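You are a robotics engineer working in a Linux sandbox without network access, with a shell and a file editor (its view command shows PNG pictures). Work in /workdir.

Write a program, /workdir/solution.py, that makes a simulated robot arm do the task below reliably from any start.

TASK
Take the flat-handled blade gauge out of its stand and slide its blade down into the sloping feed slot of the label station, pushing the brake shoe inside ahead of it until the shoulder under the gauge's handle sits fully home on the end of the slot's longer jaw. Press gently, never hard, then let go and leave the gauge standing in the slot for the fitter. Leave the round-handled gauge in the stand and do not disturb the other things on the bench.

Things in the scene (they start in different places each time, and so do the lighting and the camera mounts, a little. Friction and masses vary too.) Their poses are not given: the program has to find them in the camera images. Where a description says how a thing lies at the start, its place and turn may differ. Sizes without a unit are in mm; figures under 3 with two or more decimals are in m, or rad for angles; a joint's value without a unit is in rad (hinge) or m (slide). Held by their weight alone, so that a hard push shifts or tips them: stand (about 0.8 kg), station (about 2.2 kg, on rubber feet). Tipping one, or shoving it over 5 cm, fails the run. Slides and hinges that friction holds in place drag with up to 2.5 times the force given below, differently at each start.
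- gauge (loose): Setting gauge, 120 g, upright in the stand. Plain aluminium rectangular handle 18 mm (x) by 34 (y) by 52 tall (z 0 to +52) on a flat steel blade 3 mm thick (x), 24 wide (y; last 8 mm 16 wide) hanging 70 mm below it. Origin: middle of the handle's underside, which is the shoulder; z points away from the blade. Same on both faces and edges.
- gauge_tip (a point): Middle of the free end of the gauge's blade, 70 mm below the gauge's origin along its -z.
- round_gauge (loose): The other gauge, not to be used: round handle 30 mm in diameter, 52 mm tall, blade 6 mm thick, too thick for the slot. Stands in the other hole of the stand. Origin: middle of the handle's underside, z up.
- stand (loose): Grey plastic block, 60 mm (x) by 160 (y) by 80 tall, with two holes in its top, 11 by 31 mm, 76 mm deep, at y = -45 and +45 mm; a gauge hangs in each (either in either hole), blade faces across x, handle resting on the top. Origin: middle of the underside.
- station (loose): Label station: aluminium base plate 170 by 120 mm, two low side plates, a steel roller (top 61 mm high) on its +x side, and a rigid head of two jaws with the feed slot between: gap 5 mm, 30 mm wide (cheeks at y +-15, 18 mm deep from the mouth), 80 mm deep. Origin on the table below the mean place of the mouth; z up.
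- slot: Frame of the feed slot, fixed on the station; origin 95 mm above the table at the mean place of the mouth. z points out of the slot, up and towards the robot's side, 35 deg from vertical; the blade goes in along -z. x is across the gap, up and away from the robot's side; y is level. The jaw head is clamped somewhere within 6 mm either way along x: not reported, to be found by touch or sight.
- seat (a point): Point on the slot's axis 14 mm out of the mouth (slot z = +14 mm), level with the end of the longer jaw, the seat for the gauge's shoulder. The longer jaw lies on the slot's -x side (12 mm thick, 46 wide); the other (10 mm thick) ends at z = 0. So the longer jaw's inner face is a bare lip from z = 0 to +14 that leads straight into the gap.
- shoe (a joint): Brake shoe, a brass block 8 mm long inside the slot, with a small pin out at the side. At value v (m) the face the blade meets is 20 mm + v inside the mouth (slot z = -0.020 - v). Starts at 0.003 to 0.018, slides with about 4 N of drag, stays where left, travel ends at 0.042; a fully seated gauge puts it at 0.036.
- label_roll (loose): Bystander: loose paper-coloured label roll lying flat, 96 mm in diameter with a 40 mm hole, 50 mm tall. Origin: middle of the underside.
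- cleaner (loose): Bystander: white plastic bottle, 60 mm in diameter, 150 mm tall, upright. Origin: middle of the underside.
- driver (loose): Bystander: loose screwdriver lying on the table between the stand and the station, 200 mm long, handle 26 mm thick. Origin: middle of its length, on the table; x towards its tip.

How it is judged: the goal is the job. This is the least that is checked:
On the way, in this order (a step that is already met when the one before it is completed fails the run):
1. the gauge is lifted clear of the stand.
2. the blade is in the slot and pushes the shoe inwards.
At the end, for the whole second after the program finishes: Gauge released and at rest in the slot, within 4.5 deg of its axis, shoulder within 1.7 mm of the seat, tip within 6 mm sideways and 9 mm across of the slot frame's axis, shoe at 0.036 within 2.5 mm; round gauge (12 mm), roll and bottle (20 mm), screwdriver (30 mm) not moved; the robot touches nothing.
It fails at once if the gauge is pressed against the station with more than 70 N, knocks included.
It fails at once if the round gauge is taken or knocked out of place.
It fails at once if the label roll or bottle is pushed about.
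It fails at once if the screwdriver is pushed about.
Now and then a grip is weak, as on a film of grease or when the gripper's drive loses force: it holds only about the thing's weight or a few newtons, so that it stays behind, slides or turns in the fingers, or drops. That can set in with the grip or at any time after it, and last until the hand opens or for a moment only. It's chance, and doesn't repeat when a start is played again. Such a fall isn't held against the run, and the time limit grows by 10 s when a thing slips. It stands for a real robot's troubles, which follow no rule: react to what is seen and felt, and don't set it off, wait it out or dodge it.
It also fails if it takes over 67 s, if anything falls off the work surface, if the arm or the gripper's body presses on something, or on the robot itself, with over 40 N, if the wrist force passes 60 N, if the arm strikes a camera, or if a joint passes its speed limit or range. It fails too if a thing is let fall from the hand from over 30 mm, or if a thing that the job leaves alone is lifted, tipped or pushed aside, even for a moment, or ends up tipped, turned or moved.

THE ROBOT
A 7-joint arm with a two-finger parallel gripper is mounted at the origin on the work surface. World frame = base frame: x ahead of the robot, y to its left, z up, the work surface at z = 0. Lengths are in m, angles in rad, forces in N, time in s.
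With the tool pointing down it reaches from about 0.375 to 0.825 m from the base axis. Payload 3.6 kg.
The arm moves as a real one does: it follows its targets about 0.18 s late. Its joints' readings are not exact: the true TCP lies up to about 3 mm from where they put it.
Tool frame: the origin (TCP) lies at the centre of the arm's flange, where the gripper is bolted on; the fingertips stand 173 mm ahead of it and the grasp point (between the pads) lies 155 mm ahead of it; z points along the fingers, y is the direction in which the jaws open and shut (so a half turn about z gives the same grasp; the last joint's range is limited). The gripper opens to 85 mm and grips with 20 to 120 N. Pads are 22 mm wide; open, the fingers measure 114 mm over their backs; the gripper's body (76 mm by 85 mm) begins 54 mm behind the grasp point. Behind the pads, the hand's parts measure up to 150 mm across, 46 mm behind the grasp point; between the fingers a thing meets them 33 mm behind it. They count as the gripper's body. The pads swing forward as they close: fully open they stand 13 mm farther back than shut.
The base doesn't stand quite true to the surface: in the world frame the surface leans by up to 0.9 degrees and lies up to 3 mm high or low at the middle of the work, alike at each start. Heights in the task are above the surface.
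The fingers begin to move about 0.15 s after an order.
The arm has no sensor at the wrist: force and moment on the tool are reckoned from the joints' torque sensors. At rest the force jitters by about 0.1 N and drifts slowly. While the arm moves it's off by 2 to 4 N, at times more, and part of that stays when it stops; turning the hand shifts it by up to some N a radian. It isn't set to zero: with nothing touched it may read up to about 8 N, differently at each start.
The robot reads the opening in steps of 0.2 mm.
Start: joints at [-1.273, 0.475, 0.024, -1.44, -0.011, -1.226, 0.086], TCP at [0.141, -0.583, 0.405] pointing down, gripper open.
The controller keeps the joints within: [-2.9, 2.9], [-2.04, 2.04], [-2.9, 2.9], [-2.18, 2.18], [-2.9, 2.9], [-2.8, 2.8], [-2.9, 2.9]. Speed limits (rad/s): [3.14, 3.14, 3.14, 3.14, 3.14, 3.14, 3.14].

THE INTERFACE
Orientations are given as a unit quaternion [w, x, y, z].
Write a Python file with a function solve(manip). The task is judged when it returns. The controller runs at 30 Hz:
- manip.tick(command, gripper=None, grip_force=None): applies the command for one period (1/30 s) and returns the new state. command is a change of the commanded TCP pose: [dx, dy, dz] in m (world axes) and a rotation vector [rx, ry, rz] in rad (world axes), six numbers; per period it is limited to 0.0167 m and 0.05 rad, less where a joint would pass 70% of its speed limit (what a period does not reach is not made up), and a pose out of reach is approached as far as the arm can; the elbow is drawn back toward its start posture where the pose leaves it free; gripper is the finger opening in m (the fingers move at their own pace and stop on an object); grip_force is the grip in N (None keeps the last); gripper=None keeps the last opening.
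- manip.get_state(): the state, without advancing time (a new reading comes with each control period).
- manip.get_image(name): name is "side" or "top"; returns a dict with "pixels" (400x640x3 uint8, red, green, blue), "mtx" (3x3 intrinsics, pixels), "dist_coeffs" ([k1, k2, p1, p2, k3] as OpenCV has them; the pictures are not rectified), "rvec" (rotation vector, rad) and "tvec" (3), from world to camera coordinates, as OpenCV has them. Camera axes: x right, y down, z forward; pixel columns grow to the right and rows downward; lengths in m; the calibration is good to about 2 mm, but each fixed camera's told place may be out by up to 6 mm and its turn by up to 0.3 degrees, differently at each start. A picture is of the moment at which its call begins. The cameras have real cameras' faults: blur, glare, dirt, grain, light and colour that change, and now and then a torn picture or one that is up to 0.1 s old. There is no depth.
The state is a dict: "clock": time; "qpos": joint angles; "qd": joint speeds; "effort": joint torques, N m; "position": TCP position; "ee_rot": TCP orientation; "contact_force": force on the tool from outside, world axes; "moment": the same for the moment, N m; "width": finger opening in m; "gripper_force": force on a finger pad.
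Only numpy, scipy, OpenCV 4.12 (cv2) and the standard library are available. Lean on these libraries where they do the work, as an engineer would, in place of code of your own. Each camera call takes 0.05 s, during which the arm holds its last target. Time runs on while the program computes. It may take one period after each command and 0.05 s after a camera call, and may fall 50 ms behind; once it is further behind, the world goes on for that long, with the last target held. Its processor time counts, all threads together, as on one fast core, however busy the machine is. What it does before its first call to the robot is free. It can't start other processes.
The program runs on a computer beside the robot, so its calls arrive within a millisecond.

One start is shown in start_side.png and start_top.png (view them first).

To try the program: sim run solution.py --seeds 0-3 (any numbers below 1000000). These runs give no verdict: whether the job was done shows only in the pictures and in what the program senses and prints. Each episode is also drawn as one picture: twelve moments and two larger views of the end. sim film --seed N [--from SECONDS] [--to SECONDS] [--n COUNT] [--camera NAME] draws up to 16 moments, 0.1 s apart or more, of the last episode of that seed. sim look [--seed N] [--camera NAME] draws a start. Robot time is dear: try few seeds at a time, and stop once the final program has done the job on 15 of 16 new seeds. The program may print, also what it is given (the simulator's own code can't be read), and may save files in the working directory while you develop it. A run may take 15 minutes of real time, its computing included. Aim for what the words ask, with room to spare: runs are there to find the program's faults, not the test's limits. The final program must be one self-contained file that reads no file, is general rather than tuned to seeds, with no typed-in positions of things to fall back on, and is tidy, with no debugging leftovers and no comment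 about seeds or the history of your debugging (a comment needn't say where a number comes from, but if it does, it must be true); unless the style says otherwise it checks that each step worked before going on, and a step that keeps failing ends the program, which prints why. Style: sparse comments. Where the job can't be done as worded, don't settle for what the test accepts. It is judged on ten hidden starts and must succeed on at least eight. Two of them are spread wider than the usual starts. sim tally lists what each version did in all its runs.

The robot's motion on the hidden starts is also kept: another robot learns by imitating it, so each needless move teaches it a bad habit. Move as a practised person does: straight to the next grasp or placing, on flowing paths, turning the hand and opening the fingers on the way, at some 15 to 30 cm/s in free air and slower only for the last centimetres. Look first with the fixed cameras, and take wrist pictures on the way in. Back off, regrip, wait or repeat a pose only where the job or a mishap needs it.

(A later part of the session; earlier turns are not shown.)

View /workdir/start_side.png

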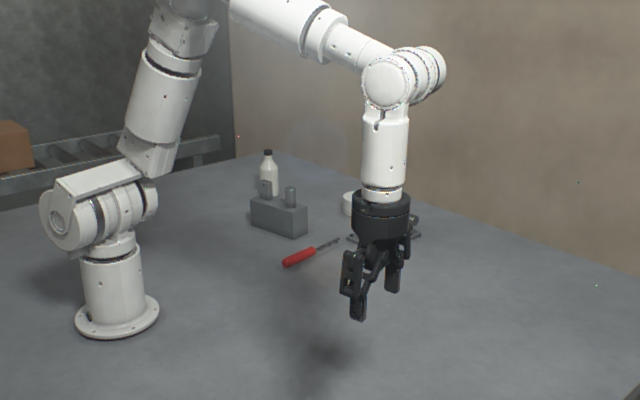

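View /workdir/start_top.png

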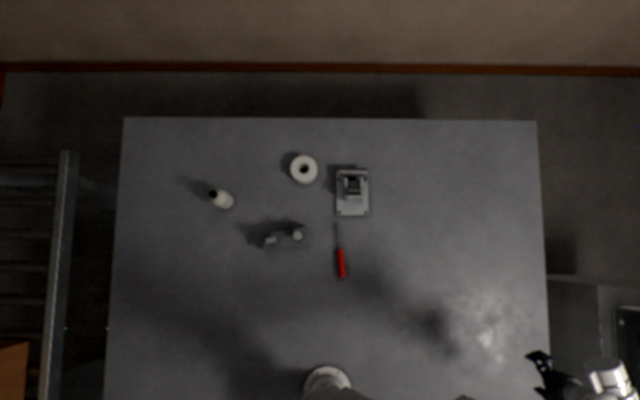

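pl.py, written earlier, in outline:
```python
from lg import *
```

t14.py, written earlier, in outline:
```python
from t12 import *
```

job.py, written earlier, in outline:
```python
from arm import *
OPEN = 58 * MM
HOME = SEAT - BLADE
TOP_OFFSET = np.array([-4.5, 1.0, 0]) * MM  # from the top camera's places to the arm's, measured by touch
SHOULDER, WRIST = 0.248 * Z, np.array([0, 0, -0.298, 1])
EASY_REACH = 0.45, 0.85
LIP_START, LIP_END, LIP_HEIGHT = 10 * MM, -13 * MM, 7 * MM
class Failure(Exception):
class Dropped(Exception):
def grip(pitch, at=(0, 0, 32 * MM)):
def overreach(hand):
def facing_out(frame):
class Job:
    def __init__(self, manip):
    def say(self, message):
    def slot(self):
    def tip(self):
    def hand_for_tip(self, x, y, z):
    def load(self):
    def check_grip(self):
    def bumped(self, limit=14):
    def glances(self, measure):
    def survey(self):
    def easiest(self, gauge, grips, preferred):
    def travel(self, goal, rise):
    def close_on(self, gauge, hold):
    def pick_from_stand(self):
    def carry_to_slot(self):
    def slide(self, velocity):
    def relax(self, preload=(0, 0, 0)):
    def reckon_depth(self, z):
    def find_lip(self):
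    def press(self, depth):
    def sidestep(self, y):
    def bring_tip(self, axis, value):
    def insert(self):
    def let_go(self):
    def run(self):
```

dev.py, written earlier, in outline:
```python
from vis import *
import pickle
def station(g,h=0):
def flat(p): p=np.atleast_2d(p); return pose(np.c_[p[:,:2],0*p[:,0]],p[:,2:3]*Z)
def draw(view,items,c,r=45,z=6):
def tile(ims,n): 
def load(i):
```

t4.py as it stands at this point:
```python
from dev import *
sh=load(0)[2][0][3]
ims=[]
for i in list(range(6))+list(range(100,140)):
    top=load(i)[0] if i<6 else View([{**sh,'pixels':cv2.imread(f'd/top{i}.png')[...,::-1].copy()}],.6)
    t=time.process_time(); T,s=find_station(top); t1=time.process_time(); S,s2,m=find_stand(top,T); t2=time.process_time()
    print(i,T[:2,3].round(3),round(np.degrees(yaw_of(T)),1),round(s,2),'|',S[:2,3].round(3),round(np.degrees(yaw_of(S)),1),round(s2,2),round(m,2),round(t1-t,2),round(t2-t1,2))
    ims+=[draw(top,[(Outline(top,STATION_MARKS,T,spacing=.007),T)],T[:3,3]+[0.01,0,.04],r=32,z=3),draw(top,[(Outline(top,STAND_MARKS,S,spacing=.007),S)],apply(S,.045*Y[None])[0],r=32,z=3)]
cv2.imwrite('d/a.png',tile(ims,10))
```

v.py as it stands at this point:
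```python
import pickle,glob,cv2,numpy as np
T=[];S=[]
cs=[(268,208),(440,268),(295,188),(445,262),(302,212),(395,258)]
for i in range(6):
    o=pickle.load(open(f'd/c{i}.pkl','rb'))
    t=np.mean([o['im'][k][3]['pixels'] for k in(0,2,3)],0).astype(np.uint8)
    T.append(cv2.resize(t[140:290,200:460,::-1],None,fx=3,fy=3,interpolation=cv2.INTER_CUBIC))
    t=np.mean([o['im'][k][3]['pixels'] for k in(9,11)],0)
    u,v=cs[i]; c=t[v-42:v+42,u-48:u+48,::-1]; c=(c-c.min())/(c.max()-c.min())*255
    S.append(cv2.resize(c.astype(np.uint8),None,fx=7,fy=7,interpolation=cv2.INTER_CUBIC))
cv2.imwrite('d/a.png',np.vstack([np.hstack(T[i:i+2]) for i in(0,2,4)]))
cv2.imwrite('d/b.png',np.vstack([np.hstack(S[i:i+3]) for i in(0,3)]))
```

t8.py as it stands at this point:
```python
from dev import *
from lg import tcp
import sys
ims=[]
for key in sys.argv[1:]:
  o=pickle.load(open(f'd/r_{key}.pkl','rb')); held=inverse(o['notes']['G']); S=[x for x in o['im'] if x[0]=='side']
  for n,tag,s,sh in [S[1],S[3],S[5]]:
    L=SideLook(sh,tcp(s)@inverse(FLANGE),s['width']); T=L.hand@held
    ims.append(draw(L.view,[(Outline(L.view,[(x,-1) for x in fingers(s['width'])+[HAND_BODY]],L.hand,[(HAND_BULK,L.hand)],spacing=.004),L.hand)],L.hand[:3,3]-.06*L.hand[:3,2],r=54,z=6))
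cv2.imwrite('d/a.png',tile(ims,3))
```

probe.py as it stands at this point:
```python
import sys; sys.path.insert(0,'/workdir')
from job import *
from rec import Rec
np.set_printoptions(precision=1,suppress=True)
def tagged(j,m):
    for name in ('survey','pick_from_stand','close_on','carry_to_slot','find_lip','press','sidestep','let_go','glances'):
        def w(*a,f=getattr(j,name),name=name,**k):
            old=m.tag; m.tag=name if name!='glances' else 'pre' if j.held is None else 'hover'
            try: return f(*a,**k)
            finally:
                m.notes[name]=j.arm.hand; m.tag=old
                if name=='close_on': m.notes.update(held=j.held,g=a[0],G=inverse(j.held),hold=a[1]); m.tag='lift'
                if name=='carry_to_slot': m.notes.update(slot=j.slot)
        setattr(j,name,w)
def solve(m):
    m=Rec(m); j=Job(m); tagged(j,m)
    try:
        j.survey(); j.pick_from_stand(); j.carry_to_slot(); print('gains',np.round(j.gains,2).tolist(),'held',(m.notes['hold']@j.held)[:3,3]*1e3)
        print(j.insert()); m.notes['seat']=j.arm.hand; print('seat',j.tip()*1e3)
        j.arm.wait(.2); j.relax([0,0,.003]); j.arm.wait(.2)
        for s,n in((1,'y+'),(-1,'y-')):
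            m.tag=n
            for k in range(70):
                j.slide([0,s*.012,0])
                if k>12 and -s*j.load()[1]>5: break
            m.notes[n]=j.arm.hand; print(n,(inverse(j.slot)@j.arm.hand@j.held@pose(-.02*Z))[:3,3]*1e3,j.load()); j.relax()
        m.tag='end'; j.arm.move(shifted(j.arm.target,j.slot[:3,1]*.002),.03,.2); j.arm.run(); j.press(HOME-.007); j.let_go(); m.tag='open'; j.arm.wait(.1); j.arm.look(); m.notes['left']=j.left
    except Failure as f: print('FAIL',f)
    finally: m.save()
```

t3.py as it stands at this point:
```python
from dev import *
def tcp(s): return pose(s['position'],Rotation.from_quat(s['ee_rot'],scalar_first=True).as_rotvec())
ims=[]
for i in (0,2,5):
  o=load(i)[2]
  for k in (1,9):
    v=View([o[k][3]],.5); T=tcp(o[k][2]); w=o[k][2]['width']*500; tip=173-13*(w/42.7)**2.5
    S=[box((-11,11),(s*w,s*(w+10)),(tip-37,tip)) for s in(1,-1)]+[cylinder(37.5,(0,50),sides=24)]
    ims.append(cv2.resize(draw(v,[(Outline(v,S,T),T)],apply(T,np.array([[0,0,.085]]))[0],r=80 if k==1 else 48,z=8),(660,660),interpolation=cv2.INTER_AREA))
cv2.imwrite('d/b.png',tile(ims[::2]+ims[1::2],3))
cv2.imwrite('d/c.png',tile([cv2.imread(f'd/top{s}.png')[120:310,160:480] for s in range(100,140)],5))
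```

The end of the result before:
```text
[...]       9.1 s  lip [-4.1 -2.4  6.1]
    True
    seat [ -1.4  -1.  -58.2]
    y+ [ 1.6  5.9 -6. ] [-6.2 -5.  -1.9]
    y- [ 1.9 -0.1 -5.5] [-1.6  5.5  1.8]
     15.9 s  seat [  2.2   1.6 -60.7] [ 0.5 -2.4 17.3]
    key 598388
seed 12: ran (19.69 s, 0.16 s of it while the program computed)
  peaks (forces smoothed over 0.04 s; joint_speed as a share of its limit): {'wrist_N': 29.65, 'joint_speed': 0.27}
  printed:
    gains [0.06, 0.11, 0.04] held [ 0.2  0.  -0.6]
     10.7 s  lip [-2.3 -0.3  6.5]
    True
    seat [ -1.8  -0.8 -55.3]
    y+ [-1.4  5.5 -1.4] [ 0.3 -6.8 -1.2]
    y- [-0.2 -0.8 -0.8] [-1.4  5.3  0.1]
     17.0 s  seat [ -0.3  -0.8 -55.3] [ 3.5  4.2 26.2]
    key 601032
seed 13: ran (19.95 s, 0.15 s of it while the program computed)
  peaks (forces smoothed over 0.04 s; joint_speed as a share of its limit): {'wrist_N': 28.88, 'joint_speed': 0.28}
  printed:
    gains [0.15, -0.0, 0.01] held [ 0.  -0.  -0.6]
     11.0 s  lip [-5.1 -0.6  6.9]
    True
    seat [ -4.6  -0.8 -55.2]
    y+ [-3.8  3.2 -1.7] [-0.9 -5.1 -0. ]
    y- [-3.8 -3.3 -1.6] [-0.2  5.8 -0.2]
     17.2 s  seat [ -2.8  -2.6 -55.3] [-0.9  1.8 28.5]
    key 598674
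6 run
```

```bash
cd /workdir; cat > t16.py <<'E'
from pl import *
ims=[]
for key in sys.argv[1:]:
    o=pickle.load(open(f'd/r_{key}.pkl','rb')); N=o['notes']; slot=N['slot']; R=slot[:3,:3]
    L=o['log']; k0=[l[0] for l in L].index('hover',[l[0] for l in L].index('carry_to_slot')); L=L[k0:]
    t=np.array([l[2]['clock'] for l in L]); tags=[l[0] for l in L]
    F=np.array([l[2]['contact_force'] for l in L]); F-=F[5:25].mean(0); P=np.array([(inverse(slot)@tcp(l[2])@inverse(FLANGE)@N['held']@pose(-.07*Z))[:3,3]*1e3 for l in L])
    ims+=[plot(t,F@R,tags,'F '+key,lim=(-12,30),H=220),plot(t,P*[1,1,.2],tags,'tip (z/5)',H=200,lim=(-14,12))]
cv2.imwrite('d/a.png',np.vstack(ims))
E
python t16.py 599215 610317 577905 598388
sed -e "s/j.carry_to_slot(); print/j.carry_to_slot(); j.station=shifted(j.station,j.slot[:3,1]*DY); print/" -e "s/((1,'y+'),(-1,'y-'))/()/" -e "s/m.tag='end'.*j.let_go()/j.let_go()/" -e "s/j.arm.wait(.2); j.relax.*/pass/" probe.py > p2.py; (echo "DY=.0055"; cat p2.py) > p3.py;  (echo "DY=-.009"; cat p2.py) > p4.py; mkdir -p d/keep; cp d/r_*.pkl d/keep/; sim run p3.py --seeds 13 | grep -v drawn;  sim run p4.py --seeds 10 | grep -v drawn
```

View /workdir/d/a.png

```text
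seed 13: ran (21.07 s, 0.17 s of it while the program computed)
  peaks (forces smoothed over 0.04 s; joint_speed as a share of its limit): {'wrist_N': 26.73, 'joint_speed': 0.28}
  printed:
    gains [0.0, -0.0, 0.01] held [ 0.  -0.  -0.6]
     11.0 s  lip [-5.  -0.6  6.9]
     12.0 s  blade caught at the mouth [-4.7 -0.  -8.1]
     14.9 s  blade caught at the mouth [-4.8  1.7 -7.4]
    True
    seat [ -2.7  -5.9 -54.8]
     18.4 s  seat [ -2.6  -5.9 -54.8] [-3.4  0.3 28.8]
    key 598674
1 run
seed 10: ran (20.23 s, 0.17 s of it while the program computed)
  peaks (forces smoothed over 0.04 s; joint_speed as a share of its limit): {'wrist_N': 28.8, 'joint_speed': 0.34}
  printed:
    gains [-0.06, 0.0, -0.03] held [ 2.5 -0.  -0.1]
      9.8 s  lip [ 0.3 -2.7  5.8]
     10.6 s  blade caught at the mouth [ 0.2 -0.3 -3.1]
     12.7 s  blade caught at the mouth [  0.7   6.  -12. ]
    True
    seat [  0.6   9.7 -57.9]
     17.5 s  seat [  0.7   9.7 -58. ] [ 1.9 -6.6 28.5]
    key 577905
1 run
```

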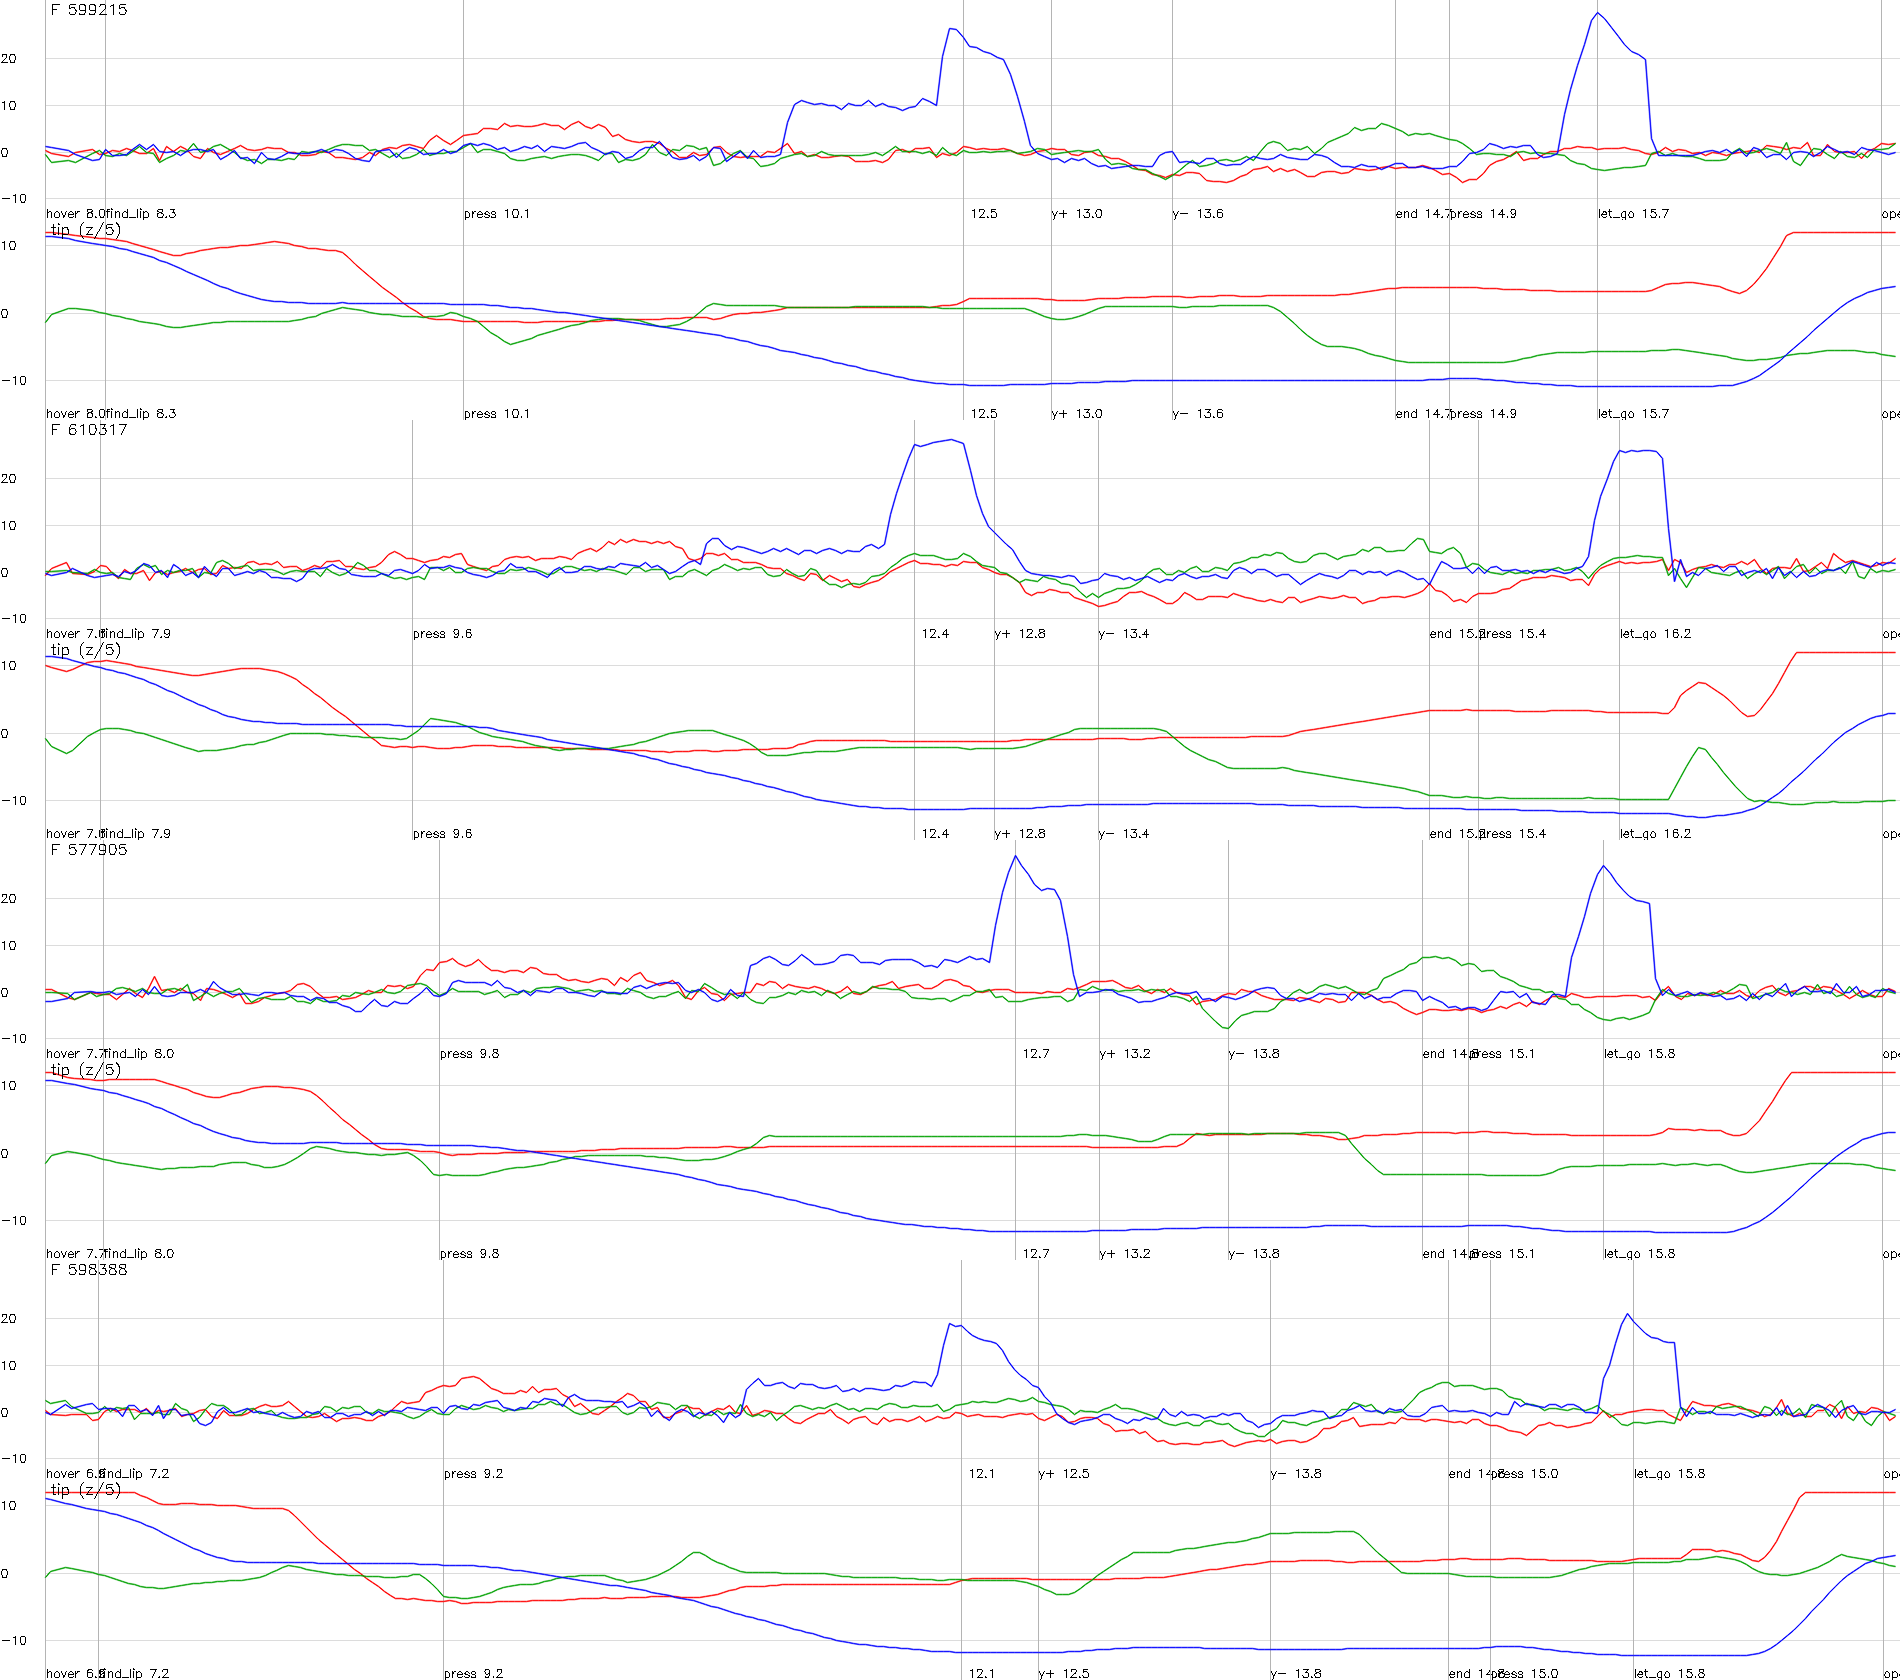

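```bash
cd /workdir; python t16.py 598674 577905; mv d/r_598674.pkl d/y1.pkl; cp d/keep/* d/
```

View /workdir/d/a.png

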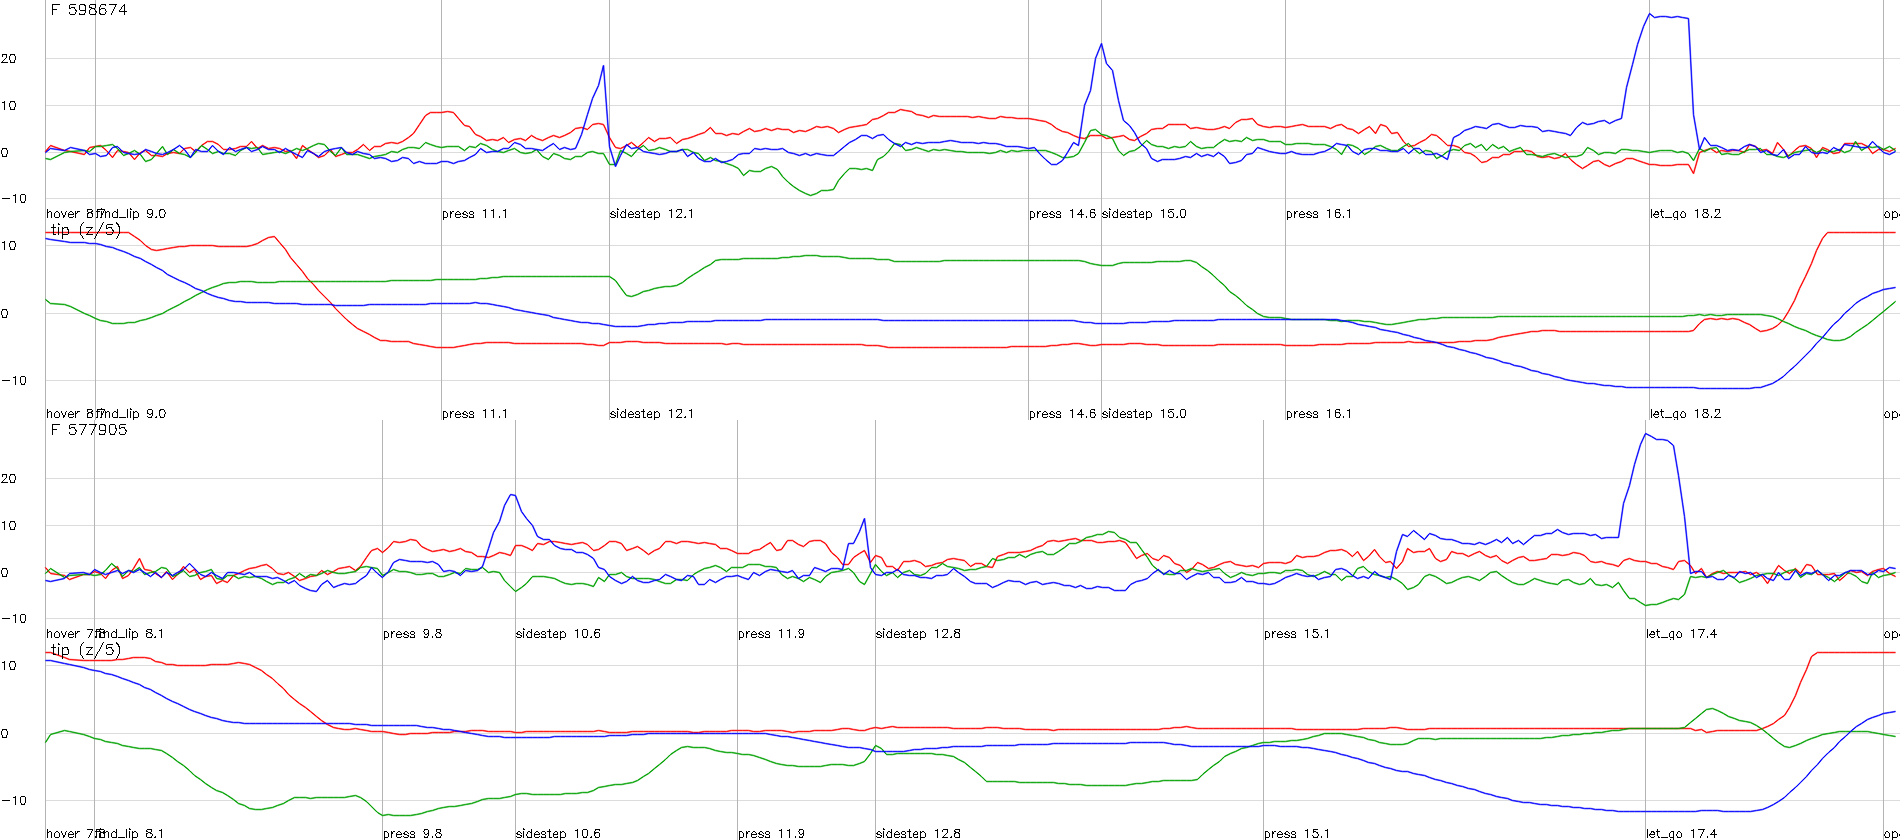

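```bash
cd /workdir; cat > t17.py <<'E'
from t14 import *
from job import TOP_OFFSET
keys.update({8:'599215',9:'610317',10:'577905',11:'598388',12:'601032',13:'598674'})
D={i:analyse(k) for i,k in keys.items()}; pickle.dump(D,open('d/D.pkl','wb'))
E
python t17.py; cat > t18.py <<'E'
from t14 import *
D=pickle.load(open('d/D.pkl','rb'))
def run(off,st_,ss,sl,useb=1,pr=False):
  E=[]
  for i,d in D.items():
    N=d['N']; top=d['top']; side=d['side']; sh=off-d['e']*useb
    pg=fuse(sight_line(top,d['sd'][:3,3]+sh,.0025),sight_line(side,d['g'][:3,3],.0012),level(.08,.004))
    ps=fuse(sight_line(top,d['st'][:3,3]+sh,st_),sight_line(side,d['f'][:3,3],ss),level(pg[2]-.08,sl))
    held=inverse(N['G']); st=d['st'].copy(); st[:3,3]=ps
    tip=lambda t:(inverse(st@SLOT)@N[t]@held@pose((-.07 if i<8 else -.02)*Z))[:3,3]*1e3
    y=((tip('y+')+tip('y-'))[1]/2); A=uv(side,ps)
    if pr: print(i,'y',y.round(1),'gap',(tip('y+')-tip('y-'))[1].round(1),'side-top',A@(d['g'][:3,3]-d['sd'][:3,3]-sh),A@(d['f'][:3,3]-d['st'][:3,3]-sh),'hand',A@d['hg'],A@d['hf'],'base',d['e'][:2]*1e3,ps*1e3,round(np.degrees(yaw_of(st))))
    if i not in (4,): E.append(y)
  return np.array(E)
off=np.array([-4.5,1,0])*1e-3
run(off,.0025,.0015,.002,pr=True)
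for ub in(1,.7,0):
 for ss in(.0007,.0015,.003,.01):
  print(ub,ss,[ (round(float(e.mean()),1),round(float(e.std()),2)) for e in (run(off,.0025,ss,sl,ub) for sl in(.001,.002,.006))])
E
python t18.py
```

```text
0 y -2.2 gap 6.8 side-top [-2.9  3.4] [-5.2  4.2] hand [ 2.  -6.3] [ 3.9 -3.8] base [1.  3.3] [539.4 204.1   3.8] -19
1 y -0.0 gap 6.8 side-top [-2.9  3. ] [1.6 1.2] hand [ 8.8 -7.7] [ 4.1 -2.8] base [-5.   9.3] [ 536.1 -319.7    2. ] 17
2 y -2.7 gap 6.4 side-top [-1.6  2.5] [-1.9  3.1] hand [1.2 5.6] [0.1 6.4] base [3.3 0.2] [636.9 174.7   2.9] -17
3 y 1.8 gap 6.3 side-top [-1.3  3.2] [-0.1 -0.6] hand [ 4.  -7.8] [0.5 0.6] base [-3.3 -4. ] [ 583.1 -282.7    1.2] 4
4 y 4.1 gap 1.9 side-top [4.5 4.8] [-1.3  5.7] hand [-0.9 -6.2] [ 0.9 -3.1] base [-2.5  0.2] [585.7 138.2   5.5] -18
5 y 2.4 gap 6.3 side-top [-2.6  2.8] [-0.3  2.8] hand [0.8 3.2] [-0.5  5.8] base [-2.8  2.5] [ 571.2 -232.4    2.8] -9
6 y -1.7 gap 8.1 side-top [2.7 2.4] [3.8 3.8] hand [1.3 3. ] [1.9 6. ] base [-2.8 -3. ] [462.4 279.2   3.5] -5
7 y -1.5 gap 5.4 side-top [1.  0.6] [-1.4  2.5] hand [-4.9  0.4] [-5.4  2.5] base [-3.5 -3.8] [ 463.7 -232.4    1.5] -11
8 y -2.7 gap 7.9 side-top [-1.3  2.4] [-0.7 -0.3] hand [ 5.5 -8. ] [ 4.3 -2.2] base [-3.3 -1.2] [447.2 360.4   1. ] 11
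9 y -4.0 gap 10.0 side-top [-2.6  3.4] [-0.1  1.9] hand [-4.4 -3.3] [-5.1 -0.5] base [4.5 3.8] [ 488.8 -239.6    2.6] 9
10 y 0.0 gap 6.5 side-top [-0.   4.1] [-4.6  3.9] hand [-3.3  1.9] [-2.   5.1] base [-2.5  2. ] [567.1 215.1   4.1] -15
11 y 2.8 gap 6.0 side-top [-1.9  4.8] [-5.5  1.2] hand [2.6 3.2] [2.8 6.4] base [-11.   -0.8] [633.6 138.3   3.1] -19
12 y 2.3 gap 6.2 side-top [-2.6  4.8] [-4.  5.] hand [-10.1  -2.2] [-8.9  2.8] base [-1.2  5.5] [ 459.6 -207.8    5. ] -13
13 y -0.0 gap 6.5 side-top [-3.9  1.6] [-3.2 -0.8] hand [ 1.6 -4.3] [-0.2  0.5] base [0.8 2.8] [ 636.7 -134.3    0.5] -10
1 0.0007 [(-0.5, 2.62), (-0.5, 2.19), (-0.5, 2.02)]
1 0.0015 [(-0.4, 2.29), (-0.4, 2.15), (-0.4, 2.05)]
1 0.003 [(-0.3, 2.22), (-0.3, 2.2), (-0.3, 2.15)]
1 0.01 [(-0.2, 2.39), (-0.2, 2.39), (-0.1, 2.37)]
0.7 0.0007 [(-0.3, 3.05), (-0.4, 2.64), (-0.4, 2.45)]
0.7 0.0015 [(-0.4, 2.7), (-0.4, 2.56), (-0.4, 2.44)]
0.7 0.003 [(-0.4, 2.59), (-0.4, 2.57), (-0.4, 2.5)]
0.7 0.01 [(-0.4, 2.77), (-0.4, 2.76), (-0.4, 2.73)]
0 0.0007 [(-0.1, 4.55), (-0.1, 4.3), (-0.2, 4.19)]
0 0.0015 [(-0.3, 4.3), (-0.3, 4.22), (-0.3, 4.16)]
0 0.003 [(-0.6, 4.35), (-0.6, 4.33), (-0.6, 4.28)]
0 0.01 [(-1.0, 4.79), (-1.0, 4.78), (-0.9, 4.74)]
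```

```bash
cd /workdir; cat > t19.py <<'E'
from t14 import *
D=pickle.load(open('d/D.pkl','rb'))
keys.update({8:'599215',9:'610317',10:'577905',11:'598388',12:'601032',13:'598674'})
for i,key in keys.items():
  d=D[i]; o=pickle.load(open(f'd/r_{key}.pkl','rb')); N=o['notes']; held=inverse(N['G'])
  if i<8: held=held@pose((inverse(N['pick']@held)@N['g'])[:3,3]*[1,0,1])
  g=lambda tag:[x for x in o['im'] if x[0]=='side' and x[1] in tag]
  look=lambda x,h=None:SideLook(x[3],tcp(x[2])@inverse(FLANGE),x[2]['width'],h)
  L=look(g(['hover'])[-1],held); out=f'{i} gain {L.gauge_in_hand(held)[1]:.2f} |'
  for dz,th in((.012,0),(.025,0),(0,.15),(.01,-.3)):
    h=held@pose(.032*Z)@pose(dz*Z,th*Y)@pose(-.032*Z); t=time.process_time(); m,gain=L.gauge_in_hand(h); t=time.process_time()-t
    e=(inverse(held)@m@pose(-.07*Z))[:3,3]*1e3+[0,0,70]; out+=f' {gain:.2f} ({e[0]:.0f},{e[2]:.0f},{np.degrees(difference(inverse(held)@m,np.eye(4))[4]):.0f})'
  P=look(g(['','pre'])[-1]); pres=[]
  for l in (P,L):
    sd=l.locate([BLOCK,ROUND_HANDLE],d['g'])[0]; pres.append(l.locate([GRIP_HANDLE],sd,[([ROUND_HANDLE],sd),(STATION_BODY,d['f'])],reach=.004)[1])
  out+=f' | present {pres[0]:.2f} absent {pres[1]:.2f} t{t:.3f}'
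  O=look(g(['open'])[-1]); left=N.get('left',N['seat']@held); st=O.locate(STATION,d['f'],[(JAWS,d['f']),(GAUGE,left)])[0]
  r,s=O.gauge_along(left,[(JAWS,st)],np.arange(-10,50)*MM); r0,s0=O.gauge_along(left,[(JAWS,st)],np.arange(-4,5)*MM); _,s1=O.gauge_along(left@pose(-.015*Z),[(JAWS,st)],np.arange(-4,5)*MM); _,s2=L.gauge_along(left,[(JAWS,st)],np.arange(-4,5)*MM)
  print(out,f'| rise {r*1e3:.0f} {s:.2f} {s0:.2f} off15 {s1:.2f} empty {s2:.2f}')
E
python t19.py
```

```bash
cd /workdir; (for s in $(seq 140 239); do f=$(sim look --seed $s --camera top | awk '{print $2}'); cp $f d/top$s.png; done); cat > t4.py <<'E'
from dev import *
sh=load(0)[2][0][3]
R=[]
for i in range(100,240):
    top=View([{**sh,'pixels':cv2.imread(f'd/top{i}.png')[...,::-1].copy()}],.6)
    T,s=find_station(top); S,s2,m=find_stand(top,T)
    R.append((min(s,s2,m-.3),i,s,s2,m,T[:2,3],S[:2,3],yaw_of(T),[draw(top,[(Outline(top,STATION_MARKS,T,spacing=.007),T)],T[:3,3]+[0.01,0,.04],r=32,z=3),draw(top,[(Outline(top,STAND_MARKS,S,spacing=.007),S)],apply(S,.045*Y[None])[0],r=32,z=3)]))
R.sort(key=lambda r:r[0])
for r in R[:25]: print(r[1],np.round(r[2:5],2),r[5].round(2),r[6].round(2))
for k in (5,6): a=np.array([r[k] for r in R]); print(a.min(0),a.max(0),np.linalg.norm(a,axis=1).min(),np.linalg.norm(a,axis=1).max())
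print(np.degrees([min(r[7] for r in R),max(r[7] for r in R)]))
cv2.imwrite('d/a.png',tile(sum([r[-1] for r in R[:25]],[]),10))
E
python t4.py
```

View /workdir/d/a.png

```text
0 gain -0.02 | 0.05 (-3,4,-0) 0.18 (-2,5,-1) 0.11 (-2,5,-1) 0.83 (73,39,-50) | present 1.59 absent 0.53 t0.016 | rise -1 1.78 1.78 off15 1.55 empty 1.11
1 gain 0.29 | -0.00 (-43,3,22) -0.03 (-47,9,34) 0.09 (32,19,-16) -0.04 (66,42,-48) | present 1.40 absent 0.48 t0.014 | rise -1 1.27 1.27 off15 1.20 empty 0.91
2 gain 0.04 | 0.06 (53,-14,-32) 0.04 (36,13,-27) 0.08 (36,14,-28) 0.08 (57,-20,-33) | present 1.59 absent 1.06 t0.015 | rise 1 1.88 1.88 off15 1.87 empty 0.76
3 gain 0.02 | 0.07 (-6,-3,0) 0.22 (-6,-4,0) -0.10 (-6,-4,1) 0.10 (49,11,-34) | present 1.80 absent 1.29 t0.013 | rise -5 1.60 1.60 off15 1.52 empty 1.54
4 gain 0.01 | 0.14 (7,2,-7) 0.07 (7,2,-7) -0.02 (5,13,-8) 0.57 (4,29,3) | present 0.99 absent 0.62 t0.015 | rise -10 1.43 1.21 off15 1.41 empty 0.74
5 gain 0.02 | 0.00 (-3,17,1) 0.00 (-3,17,1) 0.03 (2,-2,-3) 0.51 (2,1,-4) | present 1.53 absent 0.49 t0.014 | rise -2 1.47 1.47 off15 1.15 empty 0.73
6 gain 0.14 | -0.08 (-4,6,-1) -0.00 (-5,15,3) -0.01 (-5,7,3) 0.73 (-3,8,-1) | present 1.02 absent 0.49 t0.014 | rise 1 1.35 1.35 off15 1.22 empty 0.58
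7 gain -0.01 | 0.08 (-6,8,3) 0.06 (-6,11,3) -0.14 (-5,4,1) 1.04 (-6,8,3) | present 1.63 absent 0.74 t0.013 | rise 1 1.39 1.39 off15 1.35 empty 0.76
8 gain -0.07 | 0.01 (-3,0,4) 0.09 (-4,5,5) 0.01 (-2,0,1) 0.02 (72,6,-47) | present 1.03 absent 0.89 t0.014 | rise -6 1.13 1.11 off15 1.02 empty 0.63
9 gain 0.05 | 0.03 (-5,4,1) 0.35 (-5,5,1) -0.13 (-6,4,1) 0.63 (-9,2,8) | present 1.54 absent 0.53 t0.013 | rise -3 1.69 1.69 off15 1.54 empty 0.76
10 gain -0.03 | 0.00 (-3,12,0) 0.02 (6,-3,-6) -0.13 (-2,11,0) 0.22 (-2,12,0) | present 1.04 absent 0.43 t0.016 | rise -2 1.47 1.47 off15 1.49 empty 0.84
11 gain 0.04 | 0.05 (51,-8,-30) 0.09 (39,9,-25) 0.07 (44,3,-27) -0.05 (49,-5,-29) | present 1.04 absent 0.88 t0.014 | rise -8 1.32 1.18 off15 1.23 empty 0.56
12 gain 0.04 | -0.02 (-5,-1,3) 0.03 (-6,8,5) -0.03 (-6,4,4) 0.69 (-5,-1,3) | present 1.16 absent 1.23 t0.014 | rise -8 1.17 1.12 off15 1.12 empty 0.86
13 gain 0.01 | 0.13 (-3,-1,2) -0.09 (34,5,-25) -0.09 (-3,-2,2) 0.28 (-4,-1,3) | present 1.50 absent 0.54 t0.014 | rise 0 2.12 2.12 off15 1.80 empty 1.45
```

```text
239 [0.37 0.87 2.37] [0.77 0.04] [ 0.52 -0.22]
212 [0.75 1.9  1.59] [ 0.77 -0.06] [0.54 0.18]
153 [0.76 1.02 1.45] [ 0.42 -0.29] [0.76 0.04]
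142 [0.85 2.52 1.83] [ 0.69 -0.  ] [0.46 0.23]
131 [0.94 1.84 1.69] [0.58 0.13] [ 0.64 -0.32]
116 [0.95 1.62 1.82] [0.51 0.17] [ 0.64 -0.21]
118 [1.38 0.96 1.69] [ 0.66 -0.25] [0.62 0.27]
168 [1.   1.55 1.8 ] [0.63 0.17] [ 0.58 -0.07]
132 [1.77 1.22 1.42] [ 0.64 -0.21] [0.49 0.23]
102 [1.56 1.85 1.43] [0.46 0.23] [ 0.54 -0.17]
119 [1.64 1.23 1.63] [0.63 0.13] [ 0.6 -0.3]
199 [1.77 1.97 1.54] [0.49 0.07] [ 0.55 -0.36]
111 [2.17 2.5  1.57] [0.61 0.1 ] [ 0.51 -0.31]
176 [1.82 2.31 1.59] [0.66 0.21] [ 0.46 -0.32]
124 [1.92 1.48 1.6 ] [ 0.67 -0.14] [0.64 0.24]
179 [1.82 1.74 1.6 ] [0.51 0.14] [ 0.48 -0.38]
192 [1.61 1.31 1.61] [0.58 0.26] [ 0.48 -0.26]
186 [1.74 1.96 1.61] [0.56 0.17] [ 0.5  -0.11]
203 [1.32 2.   1.81] [0.53 0.3 ] [ 0.53 -0.21]
185 [1.32 1.72 1.9 ] [0.51 0.23] [ 0.63 -0.18]
126 [1.85 1.53 1.62] [0.58 0.16] [ 0.62 -0.17]
129 [2.33 1.92 1.64] [ 0.59 -0.28] [0.63 0.18]
209 [1.35 2.2  1.76] [ 0.59 -0.34] [0.61 0.18]
214 [1.35 1.93 1.68] [0.45 0.15] [ 0.57 -0.27]
220 [2.58 2.63 1.66] [ 0.52 -0.31] [0.67 0.12]
[ 0.42016562 -0.35267577] [0.77403546 0.32883494] 0.4561641033090273 0.7748617348855429
[ 0.42858911 -0.3780804 ] [0.75933042 0.39794584] 0.4511291121995096 0.7604812494469884
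[-46.29718346  35.12450646]
```

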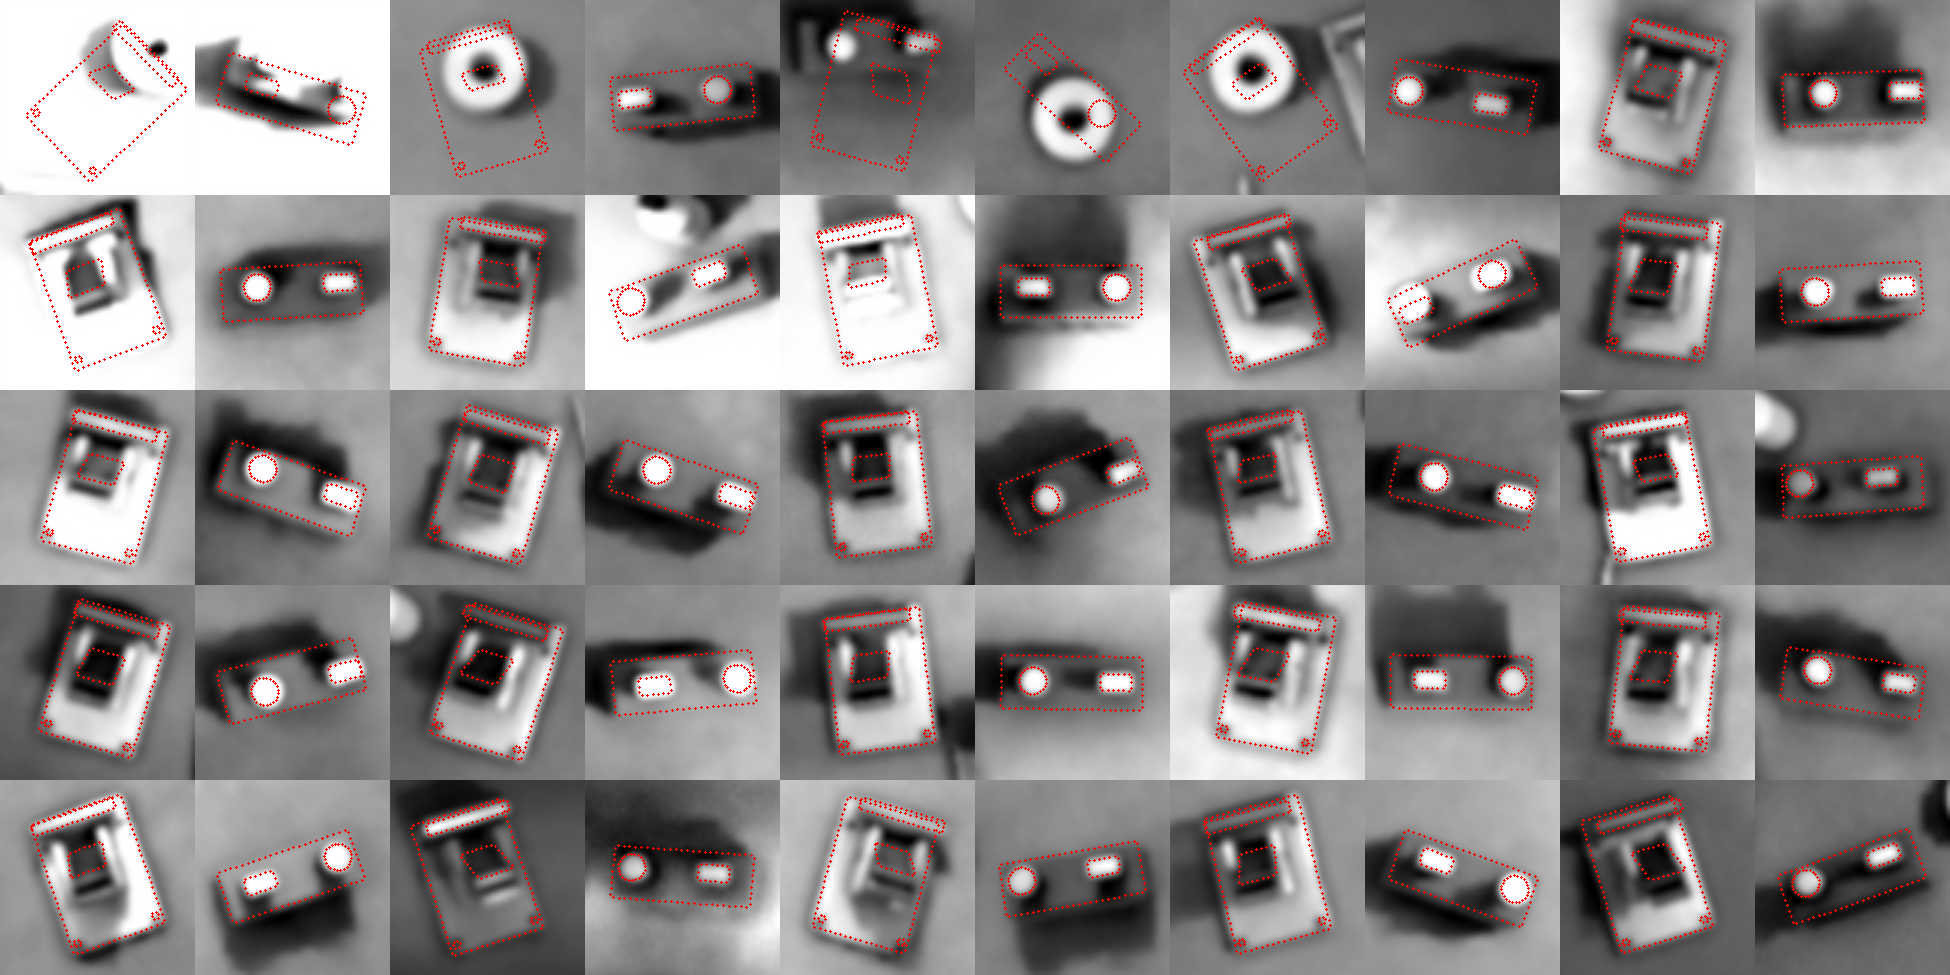

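```bash
cd /workdir; cat > v.py <<'E'
import cv2,numpy as np,subprocess
T=[];S=[]
for s in (239,212,153,142):
    T.append(cv2.resize(cv2.imread(f'd/top{s}.png')[130:290,200:440],None,fx=2,fy=2,interpolation=cv2.INTER_CUBIC))
    f=subprocess.check_output(f'sim look --seed {s} --camera side',shell=True,text=True).split()[1]
    S.append(cv2.resize(cv2.imread(f)[140:300,230:470],None,fx=2,fy=2,interpolation=cv2.INTER_CUBIC))
cv2.imwrite('d/a.png',np.vstack([np.hstack(T),np.hstack(S)]))
E
python v.py
cat > t20.py <<'E'
from t14 import *
keys.update({8:'599215',9:'610317',10:'577905',11:'598388',12:'601032',13:'598674'})
def change(now,befores):
    out=[]
    for b in befores:
        r=np.log(cv2.GaussianBlur(now,(0,0),.8).astype(np.float32)+12)-np.log(cv2.GaussianBlur(b,(0,0),.8).astype(np.float32)+12)
        q=np.clip(r[::4,::4]*150+128,0,255).astype(np.uint8); base=(cv2.resize(cv2.medianBlur(q,15),r.shape[1::-1]).astype(np.float32)-128)/150
        out.append(np.abs(r-base).mean(2))
    return np.min(out,0)
ims=[]
for i,key in keys.items():
  o=pickle.load(open(f'd/r_{key}.pkl','rb')); N=o['notes']
  g=lambda tag:[x for x in o['im'] if x[0]=='side' and x[1] in tag]
  for tag,z in (('hover',.06),('open',.04)):
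    v=View([g([tag])[-1][3]]); v.grey=np.minimum(change(g([tag])[-1][3]['pixels'],[g(['','pre'])[-1][3]['pixels']]),.25)
    ims.append(draw(v,[],(N['slot']@pose(z*Z*(1.3 if tag=='hover' else 1)))[:3,3],r=38,z=3))
cv2.imwrite('d/b.png',tile(ims,8))
E
python t20.py
```

View /workdir/d/a.png

View /workdir/d/b.png

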